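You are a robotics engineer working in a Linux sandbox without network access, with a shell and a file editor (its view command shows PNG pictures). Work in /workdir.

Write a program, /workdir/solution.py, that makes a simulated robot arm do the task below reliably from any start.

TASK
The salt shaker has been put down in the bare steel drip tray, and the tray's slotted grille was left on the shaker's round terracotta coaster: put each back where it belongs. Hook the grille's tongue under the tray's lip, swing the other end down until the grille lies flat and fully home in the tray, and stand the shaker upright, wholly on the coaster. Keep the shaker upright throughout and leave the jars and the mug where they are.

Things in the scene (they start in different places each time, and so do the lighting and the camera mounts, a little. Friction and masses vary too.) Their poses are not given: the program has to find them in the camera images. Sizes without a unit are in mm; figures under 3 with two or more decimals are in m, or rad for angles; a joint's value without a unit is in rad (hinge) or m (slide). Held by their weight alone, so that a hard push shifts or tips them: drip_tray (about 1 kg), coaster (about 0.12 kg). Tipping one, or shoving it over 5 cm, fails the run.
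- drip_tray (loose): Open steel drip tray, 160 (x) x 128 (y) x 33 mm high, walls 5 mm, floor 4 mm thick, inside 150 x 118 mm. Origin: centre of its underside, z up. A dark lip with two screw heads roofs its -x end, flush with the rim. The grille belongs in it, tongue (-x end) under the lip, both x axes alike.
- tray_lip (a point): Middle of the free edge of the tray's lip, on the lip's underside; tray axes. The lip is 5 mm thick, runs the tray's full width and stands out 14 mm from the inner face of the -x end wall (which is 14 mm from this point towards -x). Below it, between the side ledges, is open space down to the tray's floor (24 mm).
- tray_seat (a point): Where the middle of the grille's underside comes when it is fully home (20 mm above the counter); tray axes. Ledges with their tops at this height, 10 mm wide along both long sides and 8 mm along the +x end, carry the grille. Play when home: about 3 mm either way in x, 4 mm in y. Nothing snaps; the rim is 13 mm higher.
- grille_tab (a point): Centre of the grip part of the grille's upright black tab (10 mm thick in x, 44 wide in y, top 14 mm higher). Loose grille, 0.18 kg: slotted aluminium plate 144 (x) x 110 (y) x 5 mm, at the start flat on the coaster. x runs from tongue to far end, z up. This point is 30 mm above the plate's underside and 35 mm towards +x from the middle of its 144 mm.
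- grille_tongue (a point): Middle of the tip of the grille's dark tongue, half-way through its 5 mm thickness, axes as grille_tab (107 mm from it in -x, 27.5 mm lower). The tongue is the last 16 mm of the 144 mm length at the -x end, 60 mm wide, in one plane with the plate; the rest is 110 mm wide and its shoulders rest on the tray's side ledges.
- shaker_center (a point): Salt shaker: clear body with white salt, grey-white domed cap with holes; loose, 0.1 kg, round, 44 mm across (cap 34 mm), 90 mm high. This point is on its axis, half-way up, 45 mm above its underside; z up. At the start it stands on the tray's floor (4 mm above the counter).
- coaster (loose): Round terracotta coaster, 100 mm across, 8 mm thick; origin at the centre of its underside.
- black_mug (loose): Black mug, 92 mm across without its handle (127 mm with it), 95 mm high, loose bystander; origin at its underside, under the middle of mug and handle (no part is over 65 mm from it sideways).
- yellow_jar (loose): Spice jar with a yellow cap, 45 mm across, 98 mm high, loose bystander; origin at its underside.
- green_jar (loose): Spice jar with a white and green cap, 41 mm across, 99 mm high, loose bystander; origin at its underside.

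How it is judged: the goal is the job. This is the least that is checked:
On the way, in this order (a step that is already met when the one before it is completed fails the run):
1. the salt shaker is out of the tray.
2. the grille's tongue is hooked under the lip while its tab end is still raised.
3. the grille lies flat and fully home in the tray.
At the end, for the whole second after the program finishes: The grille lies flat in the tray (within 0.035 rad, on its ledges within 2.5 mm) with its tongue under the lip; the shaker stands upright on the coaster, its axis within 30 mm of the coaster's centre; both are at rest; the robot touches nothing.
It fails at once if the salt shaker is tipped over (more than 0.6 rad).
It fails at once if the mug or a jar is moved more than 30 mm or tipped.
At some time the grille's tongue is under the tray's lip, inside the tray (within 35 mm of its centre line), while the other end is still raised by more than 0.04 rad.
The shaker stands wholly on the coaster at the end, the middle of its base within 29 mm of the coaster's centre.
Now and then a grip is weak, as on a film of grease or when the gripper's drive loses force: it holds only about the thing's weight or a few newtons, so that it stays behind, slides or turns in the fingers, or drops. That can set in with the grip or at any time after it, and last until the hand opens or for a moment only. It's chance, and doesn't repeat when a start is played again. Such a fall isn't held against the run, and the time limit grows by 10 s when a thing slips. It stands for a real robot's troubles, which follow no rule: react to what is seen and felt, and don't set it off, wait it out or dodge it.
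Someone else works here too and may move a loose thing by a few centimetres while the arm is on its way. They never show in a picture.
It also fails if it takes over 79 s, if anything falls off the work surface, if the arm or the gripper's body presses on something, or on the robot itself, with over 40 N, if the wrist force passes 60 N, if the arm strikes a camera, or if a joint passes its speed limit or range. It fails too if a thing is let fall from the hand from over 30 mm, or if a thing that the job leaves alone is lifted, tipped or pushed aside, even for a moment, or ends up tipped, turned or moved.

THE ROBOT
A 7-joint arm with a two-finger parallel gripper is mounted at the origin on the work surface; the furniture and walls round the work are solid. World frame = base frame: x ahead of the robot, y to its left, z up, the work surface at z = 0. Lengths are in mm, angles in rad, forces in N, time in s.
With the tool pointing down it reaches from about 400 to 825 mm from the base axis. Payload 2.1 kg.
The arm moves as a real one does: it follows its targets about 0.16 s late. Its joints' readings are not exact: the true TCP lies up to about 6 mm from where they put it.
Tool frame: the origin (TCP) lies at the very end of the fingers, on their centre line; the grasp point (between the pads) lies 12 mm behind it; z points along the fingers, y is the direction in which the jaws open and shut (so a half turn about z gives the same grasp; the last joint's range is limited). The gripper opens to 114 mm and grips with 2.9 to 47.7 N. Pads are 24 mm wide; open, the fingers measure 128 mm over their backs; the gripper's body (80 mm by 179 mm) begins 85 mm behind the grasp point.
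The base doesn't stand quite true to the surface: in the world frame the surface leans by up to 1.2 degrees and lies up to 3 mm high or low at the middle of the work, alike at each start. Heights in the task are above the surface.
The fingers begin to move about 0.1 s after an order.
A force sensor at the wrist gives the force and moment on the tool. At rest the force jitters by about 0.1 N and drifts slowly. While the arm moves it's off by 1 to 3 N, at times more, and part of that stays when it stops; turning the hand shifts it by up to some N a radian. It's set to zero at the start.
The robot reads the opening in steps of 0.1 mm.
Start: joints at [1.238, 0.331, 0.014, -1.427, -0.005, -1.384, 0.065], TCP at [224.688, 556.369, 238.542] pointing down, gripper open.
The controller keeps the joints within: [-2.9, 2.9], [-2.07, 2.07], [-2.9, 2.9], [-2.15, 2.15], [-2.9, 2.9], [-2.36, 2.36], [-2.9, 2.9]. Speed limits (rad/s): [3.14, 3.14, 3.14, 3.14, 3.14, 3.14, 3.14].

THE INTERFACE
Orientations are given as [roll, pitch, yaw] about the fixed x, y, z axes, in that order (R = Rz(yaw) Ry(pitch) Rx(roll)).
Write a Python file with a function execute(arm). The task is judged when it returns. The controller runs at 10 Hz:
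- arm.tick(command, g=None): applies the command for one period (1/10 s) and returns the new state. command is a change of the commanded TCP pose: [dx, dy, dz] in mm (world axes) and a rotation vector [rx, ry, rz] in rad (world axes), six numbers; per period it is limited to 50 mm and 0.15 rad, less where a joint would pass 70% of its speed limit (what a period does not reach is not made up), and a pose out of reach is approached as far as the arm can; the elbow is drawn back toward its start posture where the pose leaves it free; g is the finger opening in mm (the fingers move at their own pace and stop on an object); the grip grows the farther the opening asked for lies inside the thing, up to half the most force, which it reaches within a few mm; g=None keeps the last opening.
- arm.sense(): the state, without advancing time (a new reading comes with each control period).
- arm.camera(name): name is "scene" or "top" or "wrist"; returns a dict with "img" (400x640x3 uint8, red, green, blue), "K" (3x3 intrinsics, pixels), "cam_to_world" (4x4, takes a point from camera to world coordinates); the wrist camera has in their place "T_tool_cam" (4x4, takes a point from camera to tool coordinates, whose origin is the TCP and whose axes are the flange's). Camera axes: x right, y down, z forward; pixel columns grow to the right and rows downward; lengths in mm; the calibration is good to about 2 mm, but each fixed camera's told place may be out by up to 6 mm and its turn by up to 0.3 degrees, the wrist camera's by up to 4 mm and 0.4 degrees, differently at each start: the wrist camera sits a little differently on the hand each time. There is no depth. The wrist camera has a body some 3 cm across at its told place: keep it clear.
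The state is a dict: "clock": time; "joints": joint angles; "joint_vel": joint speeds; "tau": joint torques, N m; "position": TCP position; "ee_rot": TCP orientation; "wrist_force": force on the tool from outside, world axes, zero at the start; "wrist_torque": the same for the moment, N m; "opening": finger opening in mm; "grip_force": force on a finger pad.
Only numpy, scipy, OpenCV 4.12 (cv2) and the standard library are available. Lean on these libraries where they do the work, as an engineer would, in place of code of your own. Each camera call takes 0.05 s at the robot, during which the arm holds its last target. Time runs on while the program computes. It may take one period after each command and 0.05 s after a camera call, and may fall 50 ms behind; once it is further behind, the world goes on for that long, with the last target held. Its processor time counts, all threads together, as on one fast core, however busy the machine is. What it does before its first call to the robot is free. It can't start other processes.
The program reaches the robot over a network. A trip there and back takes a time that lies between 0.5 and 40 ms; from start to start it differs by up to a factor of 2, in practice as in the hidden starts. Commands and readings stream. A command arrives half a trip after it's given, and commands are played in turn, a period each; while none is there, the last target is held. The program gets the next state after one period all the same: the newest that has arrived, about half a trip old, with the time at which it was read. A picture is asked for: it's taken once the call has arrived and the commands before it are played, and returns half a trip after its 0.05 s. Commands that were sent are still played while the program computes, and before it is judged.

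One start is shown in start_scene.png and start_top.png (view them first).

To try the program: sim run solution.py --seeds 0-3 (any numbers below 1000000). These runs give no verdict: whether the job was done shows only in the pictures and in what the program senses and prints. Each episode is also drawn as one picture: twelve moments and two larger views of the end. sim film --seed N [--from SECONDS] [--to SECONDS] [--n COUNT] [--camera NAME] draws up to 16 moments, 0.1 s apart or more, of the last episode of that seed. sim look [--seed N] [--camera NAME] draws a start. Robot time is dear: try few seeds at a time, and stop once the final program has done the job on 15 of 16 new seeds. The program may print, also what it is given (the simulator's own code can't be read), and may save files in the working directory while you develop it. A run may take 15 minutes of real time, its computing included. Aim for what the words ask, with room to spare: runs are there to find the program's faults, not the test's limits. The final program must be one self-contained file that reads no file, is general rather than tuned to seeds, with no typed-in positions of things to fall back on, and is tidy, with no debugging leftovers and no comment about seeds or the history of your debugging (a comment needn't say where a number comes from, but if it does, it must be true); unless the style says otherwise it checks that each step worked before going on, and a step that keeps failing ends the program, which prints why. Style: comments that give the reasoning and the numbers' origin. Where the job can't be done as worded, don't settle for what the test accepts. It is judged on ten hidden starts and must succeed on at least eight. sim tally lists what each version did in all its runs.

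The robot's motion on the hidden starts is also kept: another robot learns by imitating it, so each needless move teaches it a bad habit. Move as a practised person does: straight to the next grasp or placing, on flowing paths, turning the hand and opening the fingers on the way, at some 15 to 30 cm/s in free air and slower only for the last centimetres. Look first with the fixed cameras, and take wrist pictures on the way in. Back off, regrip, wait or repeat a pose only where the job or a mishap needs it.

View /workdir/start_scene.png

View /workdir/start_top.png

```bash
cd /workdir; ls -la; sim --help; sim run --help; sim look --help; sim film --help; nproc; python3 -c "import cv2,scipy;print(cv2.__version__,scipy.__version__)"
```

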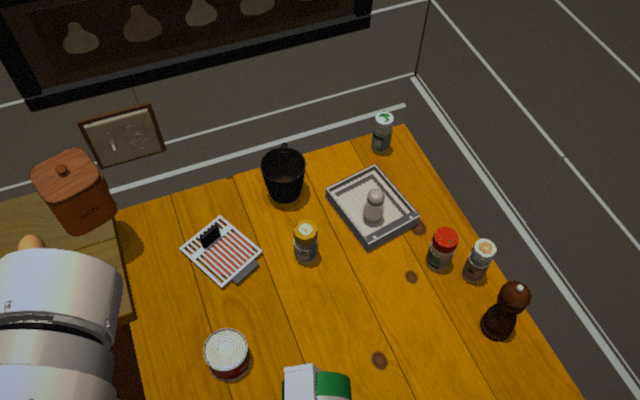

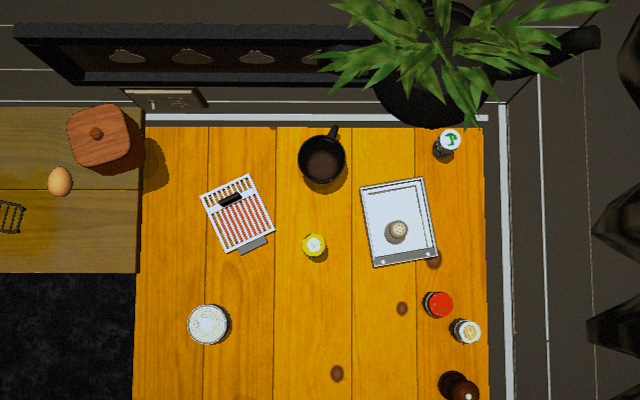

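```text
total 852
drwxr-xr-x  3 agent agent   4096 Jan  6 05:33 .
drwxr-xr-x 23 root  root    4096 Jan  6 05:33 ..
drwxr-xr-x  2 agent agent   4096 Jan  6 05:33 pics
-rw-r--r--  1 agent agent 429159 Jan  1  1970 start_scene.png
-rw-r--r--  1 agent agent 429896 Jan  1  1970 start_top.png
usage: sim [-h] {run,look,film,tally} ...

positional arguments:
  {run,look,film,tally}

options:
  -h, --help            show this help message and exit
usage: sim run [-h] [--seeds SEEDS] [--film] program

positional arguments:
  program

options:
  -h, --help     show this help message and exit
  --seeds SEEDS
  --film
usage: sim look [-h] [--seed SEED] [--camera CAMERA]

options:
  -h, --help       show this help message and exit
  --seed SEED
  --camera CAMERA
usage: sim film [-h] [--seed SEED] [--from START] [--to STOP] [--n N]
                [--camera CAMERA]

options:
  -h, --help       show this help message and exit
  --seed SEED
  --from START
  --to STOP
  --n N
  --camera CAMERA
4
4.12.0 1.16.1
```

```bash
cd /workdir; for s in 0 1 2; do sim look --seed $s; done; sim look --seed 0 --camera wrist; ls -la . pics; sim tally
```

```text
picture: /workdir/pics/look_1.png
picture: /workdir/pics/look_2.png
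picture: /workdir/pics/look_3.png
picture: /workdir/pics/look_4.png
.:
total 852
drwxr-xr-x  3 agent agent   4096 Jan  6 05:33 .
drwxr-xr-x 23 root  root    4096 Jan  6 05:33 ..
drwxr-xr-x  2 agent agent   4096 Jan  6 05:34 pics
-rw-r--r--  1 agent agent 429159 Jan  1  1970 start_scene.png
-rw-r--r--  1 agent agent 429896 Jan  1  1970 start_top.png

pics:
total 1636
drwxr-xr-x 2 agent agent   4096 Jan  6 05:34 .
drwxr-xr-x 3 agent agent   4096 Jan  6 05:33 ..
-rw-r--r-- 1 agent agent 424788 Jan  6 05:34 look_1.png
-rw-r--r-- 1 agent agent 421521 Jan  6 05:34 look_2.png
-rw-r--r-- 1 agent agent 422341 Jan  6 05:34 look_3.png
-rw-r--r-- 1 agent agent 391903 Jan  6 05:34 look_4.png
no runs yet
```

```bash
cd /workdir; mkdir -p data; cat > cap.py <<'E'
import numpy as np, pickle, time, os
def execute(arm):
    s=arm.sense(); print(s)
    d={n:arm.camera(n) for n in ("scene","top","wrist")}
    d['state']=s
    for n in ("scene","top","wrist"):
        print(n,{k:np.round(v,3).tolist() for k,v in d[n].items() if k!='img'})
    pickle.dump(d,open('/workdir/data/cap_%d.pkl'%(time.time()*1000%1e9),'wb'))
E
sim run cap.py --seeds 0-1; ls data pics
```

View /workdir/pics/look_4.png

View /workdir/pics/look_2.png

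```text
seed 0: ran (1.53 s)
  peaks (forces smoothed over 0.04 s; joint_speed as a share of its limit): {'wrist_N': 0.03, 'joint_speed': 0.0}
  printed:
    {'clock': 0.0, 'joints': array([ 1.23801443e+00,  3.30603635e-01,  1.74118696e-02, -1.43158046e+00,
           -8.54183306e-05, -1.38026870e+00,  6.65853071e-02]), 'joint_vel': array([-0.00262823, -0.00138466, -0.00216277, -0.00046864,  0.00216277,
            0.0041555 ,  0.00048765]), 'tau': array([ -0.07370074, -24.52190416,  -0.95034929,  10.08612345,
            -0.40744869,  -0.03446293,   0.05469221]), 'position': array([221.36956003, 557.05417832, 236.33280568]), 'ee_rot': array([-3.13609109e+00,  1.18216177e-03,  1.18792002e+00]), 'wrist_force': array([0., 0., 0.]), 'wrist_torque': array([-0.00204012, -0.00131962, -0.00306866]), 'grip_force': 0.0, 'opening': 113.52000000000001}
    scene {'K': [[552.408, 0.0, 316.044], [0.0, 552.408, 204.066], [0.0, 0.0, 1.0]], 'cam_to_world': [[-0.403, -0.757, 0.515, -121.75], [-0.914, 0.356, -0.193, 29.204], [-0.037, -0.548, -0.835, 954.506], [0.0, 0.0, 0.0, 1.0]]}
    top {'K': [[682.167, 0.0, 327.884], [0.0, 682.167, 202.353], [0.0, 0.0, 1.0]], 'cam_to_world': [[0.003, -0.994, 0.105, 322.981], [-1.0, -0.001, 0.018, -170.965], [-0.018, -0.105, -0.994, 1370.744], [0.0, 0.0, 0.0, 1.0]]}
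    wrist {'K': [[367.683, 0.0, 321.166], [0.0, 367.683, 195.073], [0.0, 0.0, 1.0]], 'T_tool_cam': [[-0.0, -0.969, -0.248, 74.172], [1.0, -0.0, -0.0, -21.126], [0.0, -0.248, 0.969, -178.936], [0.0, 0.0, 0.0, 1.0]]}
seed 1: ran (1.57 s)
  peaks (forces smoothed over 0.04 s; joint_speed as a share of its limit): {'wrist_N': 0.03, 'joint_speed': 0.0}
  printed:
    {'clock': 0.0, 'joints': array([ 1.23802240e+00,  3.30610935e-01,  1.74007612e-02, -1.43158838e+00,
           -8.31682124e-05, -1.38024763e+00,  6.65695630e-02]), 'joint_vel': array([-0.0022393 , -0.0003969 ,  0.00291168,  0.0018323 ,  0.00249664,
            0.00213661,  0.00124965]), 'tau': array([-6.77899302e-02, -2.44779221e+01, -9.29205526e-01,  1.01384791e+01,
           -3.68270064e-01, -1.75707477e-02,  5.40035710e-02]), 'position': array([221.37116466, 557.05696576, 236.32517865]), 'ee_rot': array([-3.13609196e+00,  1.17622379e-03,  1.18793272e+00]), 'wrist_force': array([0., 0., 0.]), 'wrist_torque': array([ 0.00302818, -0.00692834,  0.00204982]), 'grip_force': 0.0, 'opening': 113.52000000000001}
    scene {'K': [[552.408, 0.0, 316.044], [0.0, 552.408, 204.066], [0.0, 0.0, 1.0]], 'cam_to_world': [[-0.354, -0.77, 0.531, -105.587], [-0.935, 0.306, -0.179, 47.531], [-0.025, -0.56, -0.828, 957.588], [0.0, 0.0, 0.0, 1.0]]}
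    top {'K': [[682.167, 0.0, 327.884], [0.0, 682.167, 202.353], [0.0, 0.0, 1.0]], 'cam_to_world': [[-0.019, -0.997, 0.081, 322.77], [-1.0, 0.02, 0.013, -181.564], [-0.015, -0.08, -0.997, 1366.046], [0.0, 0.0, 0.0, 1.0]]}
    wrist {'K': [[367.683, 0.0, 321.166], [0.0, 367.683, 195.073], [0.0, 0.0, 1.0]], 'T_tool_cam': [[-0.0, -0.969, -0.248, 74.172], [1.0, -0.0, -0.0, -21.126], [0.0, -0.248, 0.969, -178.934], [0.0, 0.0, 0.0, 1.0]]}
2 run
data:
cap_213662828.pkl
cap_213663273.pkl

pics:
look_1.png
look_2.png
look_3.png
look_4.png
```

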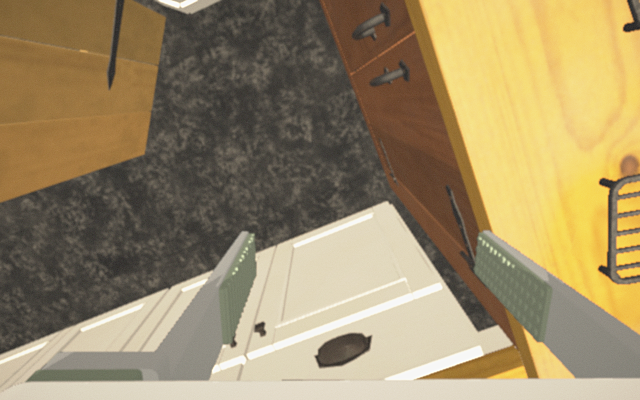

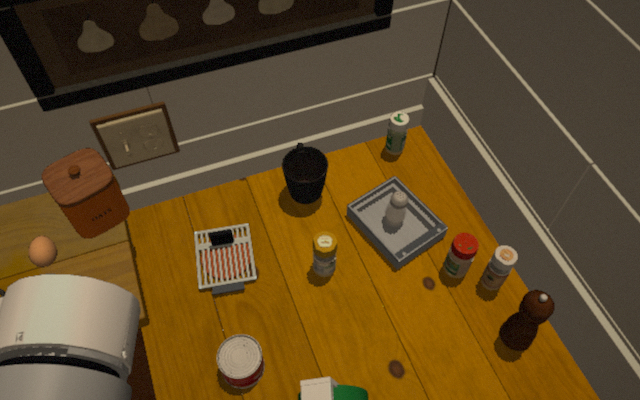

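```bash
cd /workdir; cat > cap.py <<'E'
import numpy as np, pickle, time, os
def execute(arm):
    s=arm.sense()
    d={n:arm.camera(n) for n in ("scene","top","wrist")}
    d['state']=s
    f='/workdir/data/cap_%d.pkl'%(time.time()*1000%1e9); print(f)
    pickle.dump(d,open(f,'wb'))
E
sim run cap.py --seeds 2-15 | grep -E "seed|cap_" | paste - - 
```

```text
seed 2: ran (1.53 s)	    /workdir/data/cap_213677777.pkl
seed 3: ran (1.54 s)	    /workdir/data/cap_213677629.pkl
seed 4: ran (1.53 s)	    /workdir/data/cap_213677971.pkl
seed 5: ran (1.56 s)	    /workdir/data/cap_213678753.pkl
seed 6: ran (1.54 s)	    /workdir/data/cap_213684041.pkl
seed 7: ran (1.52 s)	    /workdir/data/cap_213684137.pkl
seed 8: ran (1.55 s)	    /workdir/data/cap_213684622.pkl
seed 9: ran (1.53 s)	    /workdir/data/cap_213686743.pkl
seed 10: ran (1.52 s)	    /workdir/data/cap_213690338.pkl
seed 11: ran (1.54 s)	    /workdir/data/cap_213690556.pkl
seed 12: ran (1.52 s)	    /workdir/data/cap_213691037.pkl
seed 13: ran (1.56 s)	    /workdir/data/cap_213693309.pkl
seed 14: ran (1.52 s)	    /workdir/data/cap_213695815.pkl
seed 15: ran (1.54 s)	    /workdir/data/cap_213697244.pkl
```

```bash
cd /workdir/data; i=0; for f in 213662828 213663273 213677777 213677629 213677971 213678753 213684041 213684137 213684622 213686743 213690338 213690556 213691037 213693309 213695815 213697244; do mv cap_$f.pkl s$i.pkl; i=$((i+1)); done; cd ..
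cat > ortho.py <<'E'
import numpy as np, pickle, cv2
def ortho(c,z,x0=250,x1=850,y0=-600,y1=200,res=1.0):
    X,Y=np.meshgrid(np.arange(x1,x0,-res),np.arange(y1,y0,-res),indexing='ij')
    P=np.stack([X,Y,np.full_like(X,z)],-1)
    T=np.linalg.inv(c['cam_to_world']);p=(P@T[:3,:3].T+T[:3,3])@np.array(c['K']).T
    return cv2.remap(c['img'],(p[...,0]/p[...,2]).astype('f4'),(p[...,1]/p[...,2]).astype('f4'),cv2.INTER_CUBIC)
if __name__=='__main__':
    for cam in ('top','scene'):
        ims=[ortho(pickle.load(open(f'data/s{i}.pkl','rb'))[cam],13,res=1.6) for i in range(16)]
        cv2.imwrite(f'pics/o_{cam}.png',np.vstack([np.hstack(ims[i*4:i*4+4]) for i in range(4)])[...,::-1])
E
python3 ortho.py
```

View /workdir/pics/o_top.png

View /workdir/pics/o_scene.png

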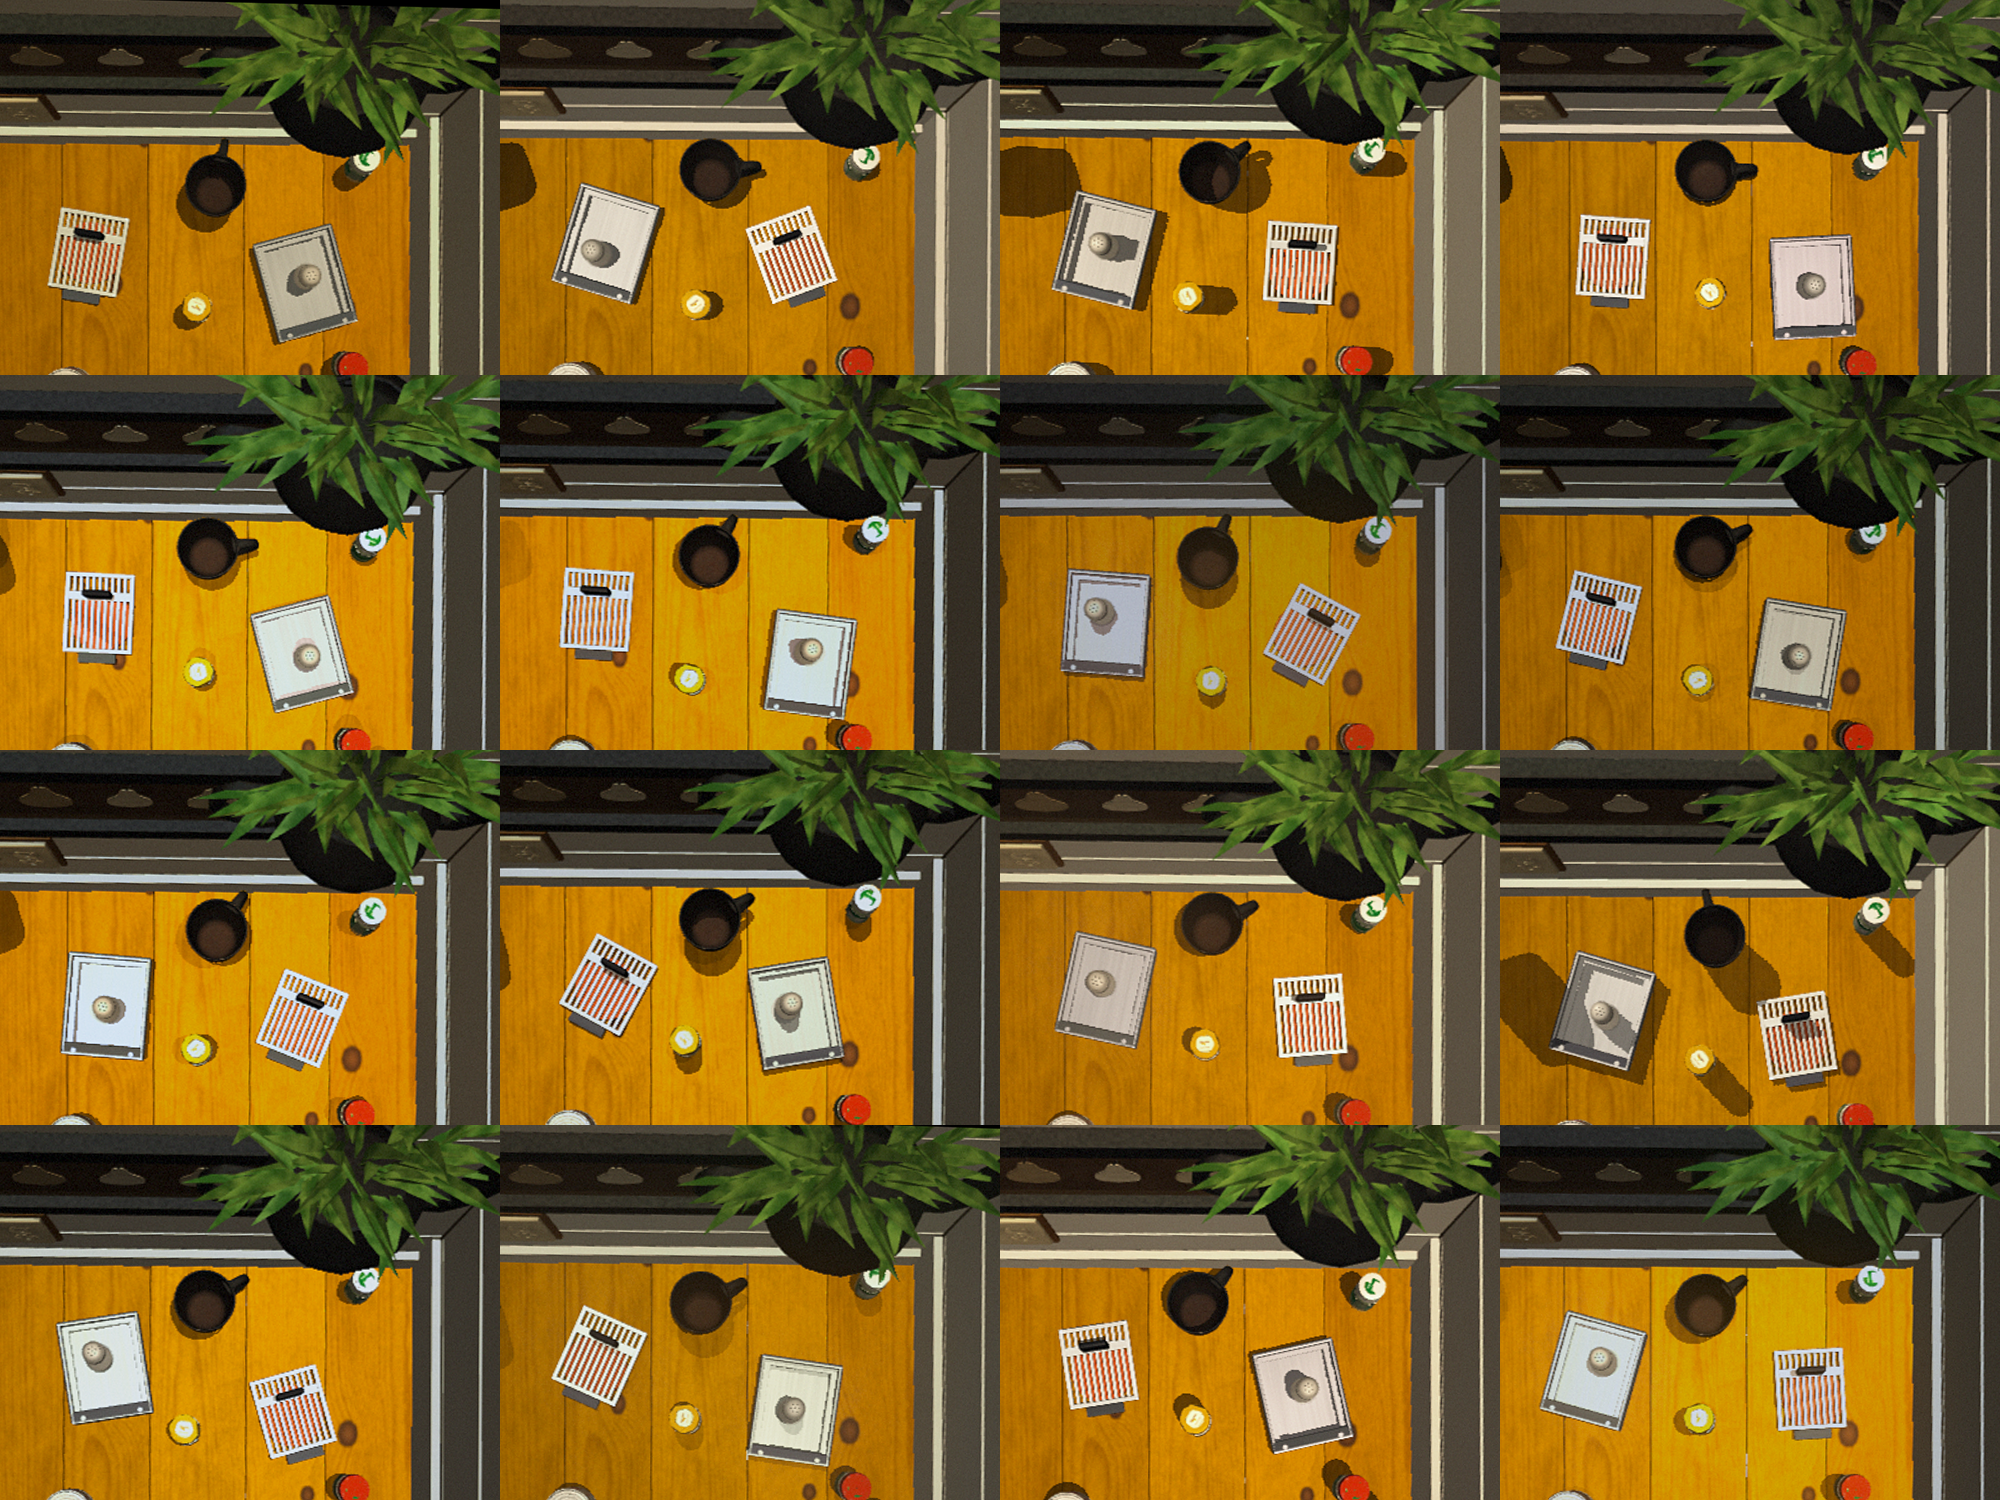

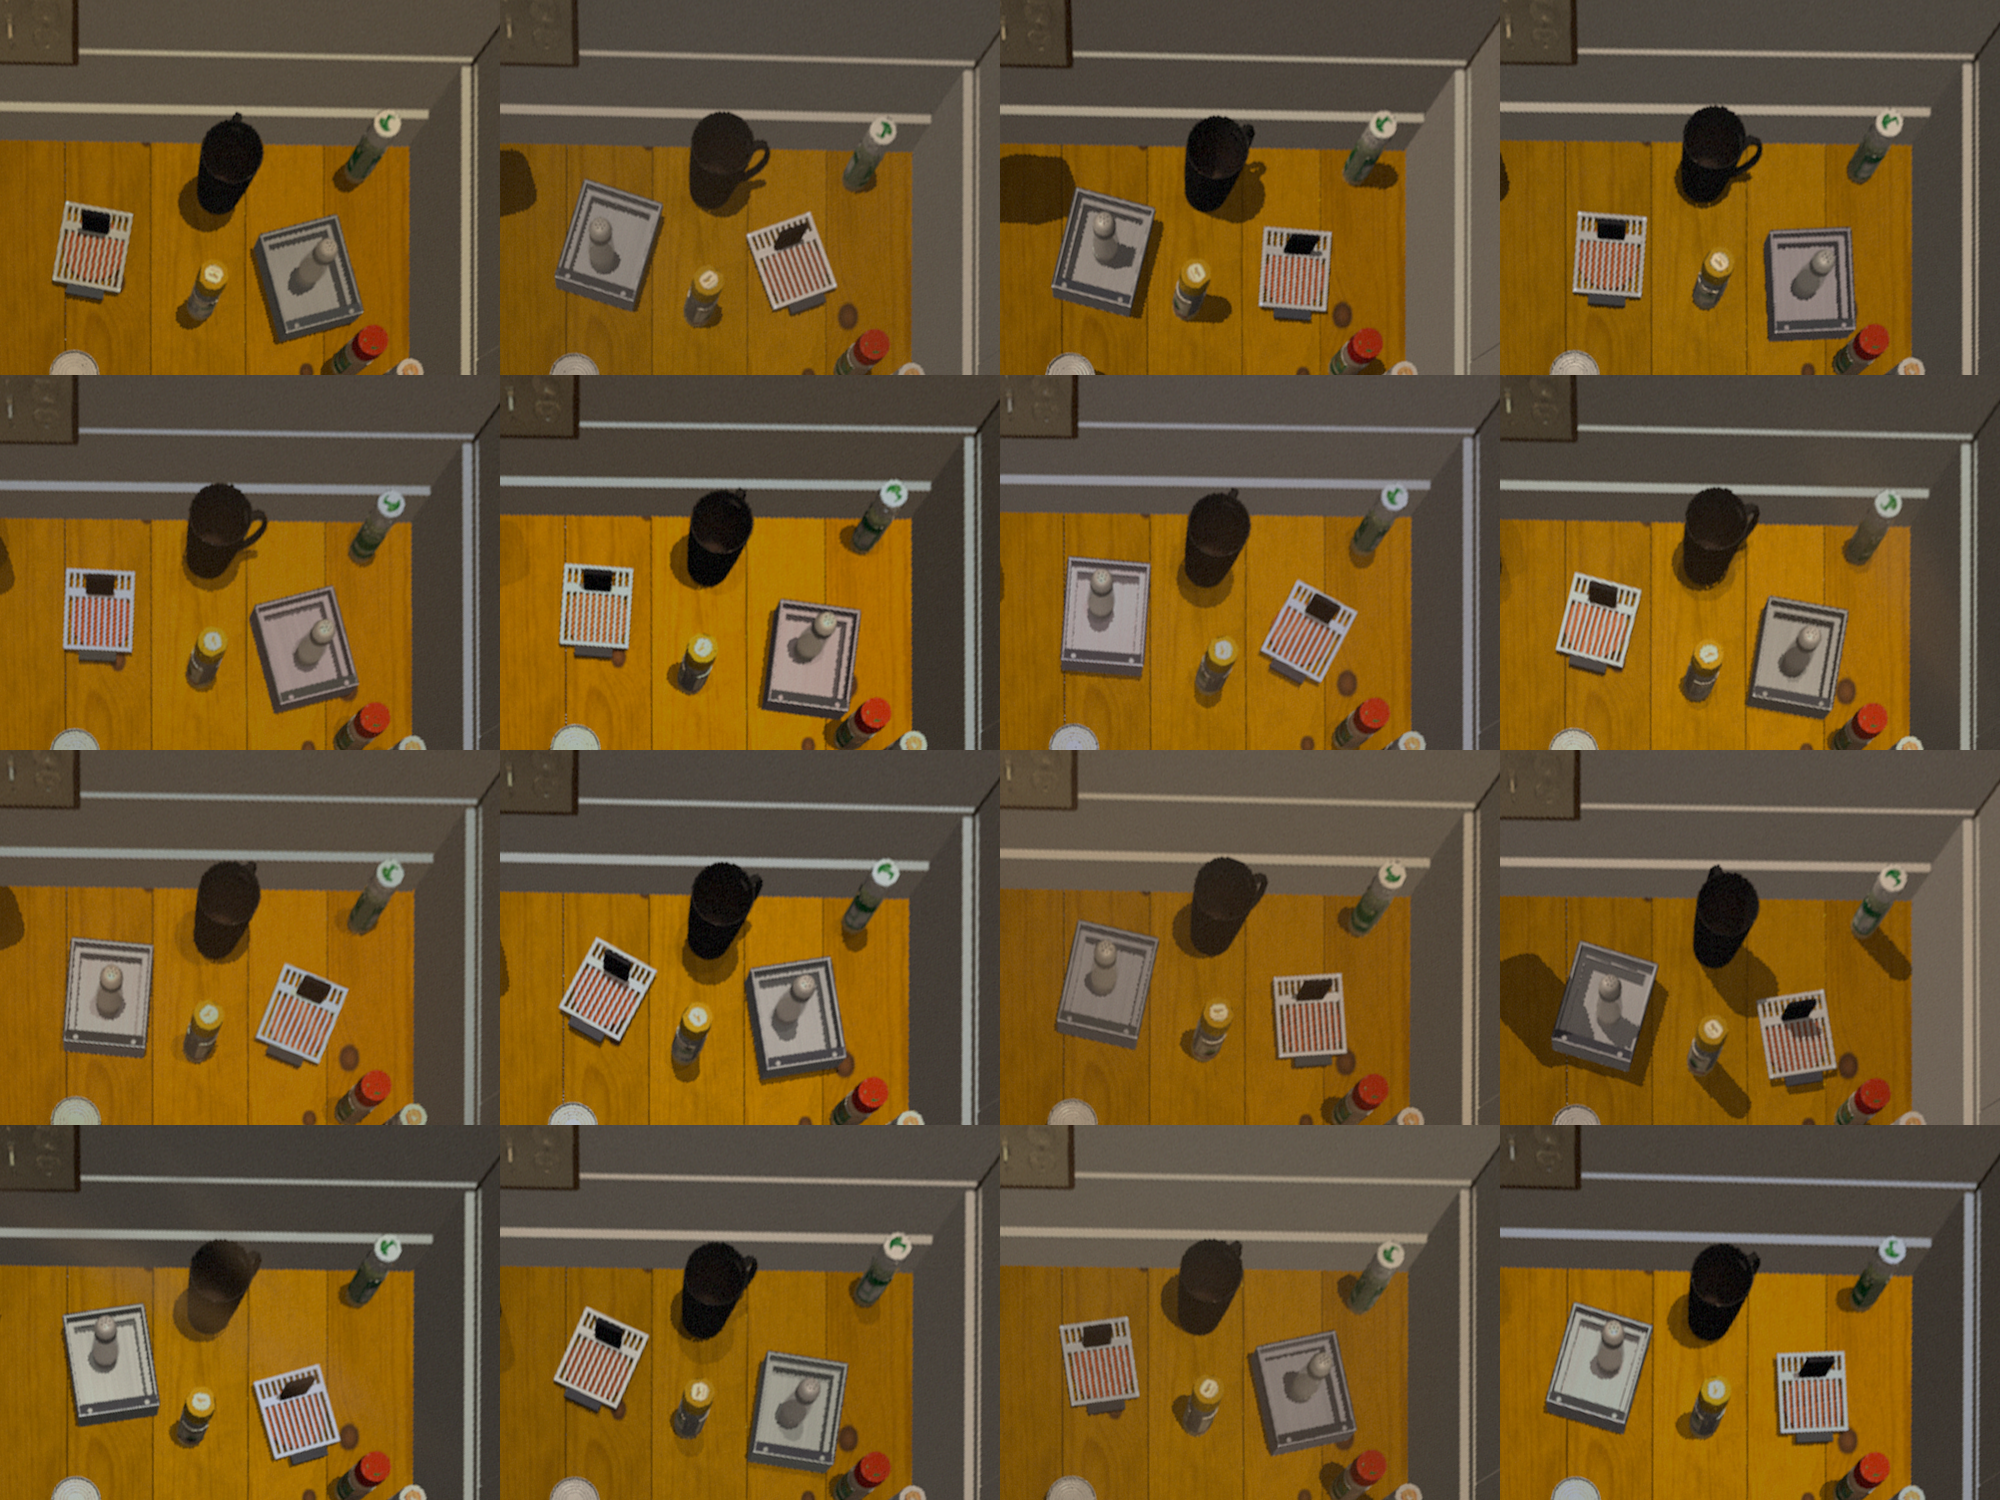

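```bash
cd /workdir; cat > explore.py <<'E'
import numpy as np, pickle
from scipy.spatial.transform import Rotation as Ro
def down(yaw): return Ro.from_euler('xyz',[np.pi,0,yaw])
def execute(arm):
    log=[];pics=[]
    s=arm.sense(); P=s['position'].copy(); R=Ro.from_euler('xyz',s['ee_rot'])
    def tick(p,r,g=None):
        nonlocal P,R
        s=arm.tick(np.r_[p-P,(r*R.inv()).as_rotvec()],g);P=p;R=r
        log.append((P.copy(),R.as_rotvec(),s));return s
    def pic(n='wrist',tag=''):
        s0=arm.sense();c=arm.camera(n);pics.append((n,tag,len(log),s0,c,arm.sense()))
    def go(p,r,T,g=None,shots=()):
        p0,r0=P.copy(),R;p=np.array(p,float);d=(r*r0.inv()).as_rotvec();n=int(T*10)
        for i in range(1,n+1):
            u=i/n;u=u*u*(3-2*u);tick(p0+(p-p0)*u,Ro.from_rotvec(d*u)*r0,g)
            if i in shots: pic(tag='mv')
    def rest():
        for i in range(6): s=tick(P,R)
        print(np.round(P,1),np.round(s['position']-P,2),np.round((Ro.from_euler('xyz',s['ee_rot'])*R.inv()).as_rotvec(),4),np.round(s['joints'],2),np.round(s['wrist_force'],1),s['opening'])
        pic(tag='rest')
    pic('top');pic('scene');pic()
    go([440,60,200],down(0),3);rest()
    go([460,50,150],down(-1.57),2);rest();pic('top');pic('scene')
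    go([480,55,70],down(-1.7),1,g=40);rest()
    go([460,50,160],down(-1.57),1,g=114)
    go([400,-290,200],down(-1.3),2,shots=(12,14,16,18));rest();pic('top');pic('scene')
    go([400,-290,115],down(-1.3),1,shots=(3,5,7));rest()
    go([350,-290,115],down(-1.3),1,g=10);rest()
    go([400,-230,130],down(0),2,g=70);rest()
    go([450,-130,130],down(0),1);rest()
    go([380,40,130],down(0),1.5);rest()
    go([340,40,130],down(0),1);rest()
    pickle.dump((log,pics),open('/workdir/data/ex0.pkl','wb'))
E
sim run explore.py --seeds 0; python3 - <<'E'
import pickle,numpy as np,cv2
log,pics=pickle.load(open('/workdir/data/ex0.pkl','rb'))
ims=[p[4]['img'] for p in pics if p[1]=='rest']
cv2.imwrite('/workdir/pics/a.png',np.vstack([np.hstack(ims[i*3:i*3+3]) for i in range(3)])[...,::-1])
for p in pics: print(p[0],p[1],p[2],p[3]['clock'],p[5]['clock'],list(p[4].keys()))
E
```

View /workdir/pics/a.png

```text
seed 0: ran (25.72 s)
  peaks (forces smoothed over 0.04 s; joint_speed as a share of its limit): {'wrist_N': 1.58, 'joint_speed': 0.36}
  printed:
    [440.  60. 200.] [4.8  0.39 2.95] [-0.0055 -0.0032  0.0007] [ 0.55  0.09 -0.34 -1.81  0.03 -1.24  0.2 ] [ 2.5 -2.6 -0.1] 113.52000000000001
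    [460.  50. 150.] [ 3.19 -0.71  1.08] [-0.0023  0.0078 -0.0012] [ 0.43  0.17 -0.27 -1.85  0.05 -1.14  1.72] [-0.3 -6.2 -0.1] 113.52000000000001
    [480.  55.  70.] [ 3.26 -0.65  1.61] [-0.0008  0.0065 -0.001 ] [ 0.36  0.29 -0.2  -1.9   0.07 -0.96  1.83] [-0.7 -6.5  0.3] 40.04
    [ 400. -290.  200.] [ 4.18 -0.9   2.46] [-0.0025  0.0062  0.0002] [-0.31  0.19 -0.27 -1.7   0.05 -1.26  0.71] [ 0.7 -5.6 -0.1] 113.52000000000001
    [ 400. -290.  115.] [ 3.15 -0.58  1.01] [-0.0017  0.0071 -0.0009] [-0.39  0.25 -0.18 -1.83  0.04 -1.06  0.71] [ 0.8 -5.9 -0.1] 113.52000000000001
    [ 350. -290.  115.] [ 3.05 -0.9   2.22] [-0.0028  0.0051 -0.001 ] [-0.45  0.17 -0.17 -1.93  0.03 -1.05  0.67] [ 0.8 -5.7 -0.1] 10.01
    [ 400. -230.  130.] [ 3.45 -0.6   3.06] [-0.0064 -0.0029 -0.0002] [-0.42  0.13 -0.02 -1.92 -0.   -1.08 -0.44] [ 2.3 -2.3 -0.2] 69.96000000000001
    [ 450. -130.  130.] [ 3.34 -0.81  2.2 ] [-0.0058 -0.0014 -0.0017] [-0.22  0.15  0.02 -1.91 -0.01 -1.08 -0.19] [ 2.5 -2.6 -0.1] 69.96000000000001
    [380.  40. 130.] [ 2.05 -0.98  1.9 ] [-0.0055 -0.0008 -0.0013] [ 0.16 -0.04  0.04 -2.11 -0.   -1.07  0.21] [ 2.4 -2.5 -0. ] 69.96000000000001
    [340.  40. 130.] [ 3.95 -0.81  2.22] [-0.005  -0.003  -0.0018] [ 0.5  -0.09 -0.26 -2.15 -0.03 -1.08  0.26] [ 2.7 -2.7  0.2] 69.96000000000001
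seed 0 drawn, picture: /workdir/pics/film_17_0.png
1 run
top  0 0.0 0.0667 ['img', 'K', 'cam_to_world']
scene  0 0.0667 0.15 ['img', 'K', 'cam_to_world']
wrist  0 0.15 0.225 ['img', 'K', 'T_tool_cam']
wrist rest 36 3.825 3.9083 ['img', 'K', 'T_tool_cam']
wrist rest 62 6.5083 6.5917 ['img', 'K', 'T_tool_cam']
top  62 6.5917 6.6667 ['img', 'K', 'cam_to_world']
scene  62 6.6667 6.75 ['img', 'K', 'cam_to_world']
wrist rest 78 8.35 8.4333 ['img', 'K', 'T_tool_cam']
wrist mv 100 10.6333 10.7167 ['img', 'K', 'T_tool_cam']
wrist mv 102 10.9167 11.0 ['img', 'K', 'T_tool_cam']
wrist mv 104 11.2 11.275 ['img', 'K', 'T_tool_cam']
wrist mv 106 11.475 11.5583 ['img', 'K', 'T_tool_cam']
wrist rest 114 12.3583 12.4417 ['img', 'K', 'T_tool_cam']
top  114 12.4417 12.5167 ['img', 'K', 'cam_to_world']
scene  114 12.5167 12.6 ['img', 'K', 'cam_to_world']
wrist mv 117 12.9 12.975 ['img', 'K', 'T_tool_cam']
wrist mv 119 13.175 13.2583 ['img', 'K', 'T_tool_cam']
wrist mv 121 13.4583 13.5417 ['img', 'K', 'T_tool_cam']
wrist rest 130 14.4417 14.5167 ['img', 'K', 'T_tool_cam']
wrist rest 146 16.1167 16.2 ['img', 'K', 'T_tool_cam']
wrist rest 172 18.8 18.875 ['img', 'K', 'T_tool_cam']
wrist rest 188 20.475 20.5583 ['img', 'K', 'T_tool_cam']
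wrist rest 209 22.6583 22.7417 ['img', 'K', 'T_tool_cam']
wrist rest 225 24.3417 24.4167 ['img', 'K', 'T_tool_cam']
```

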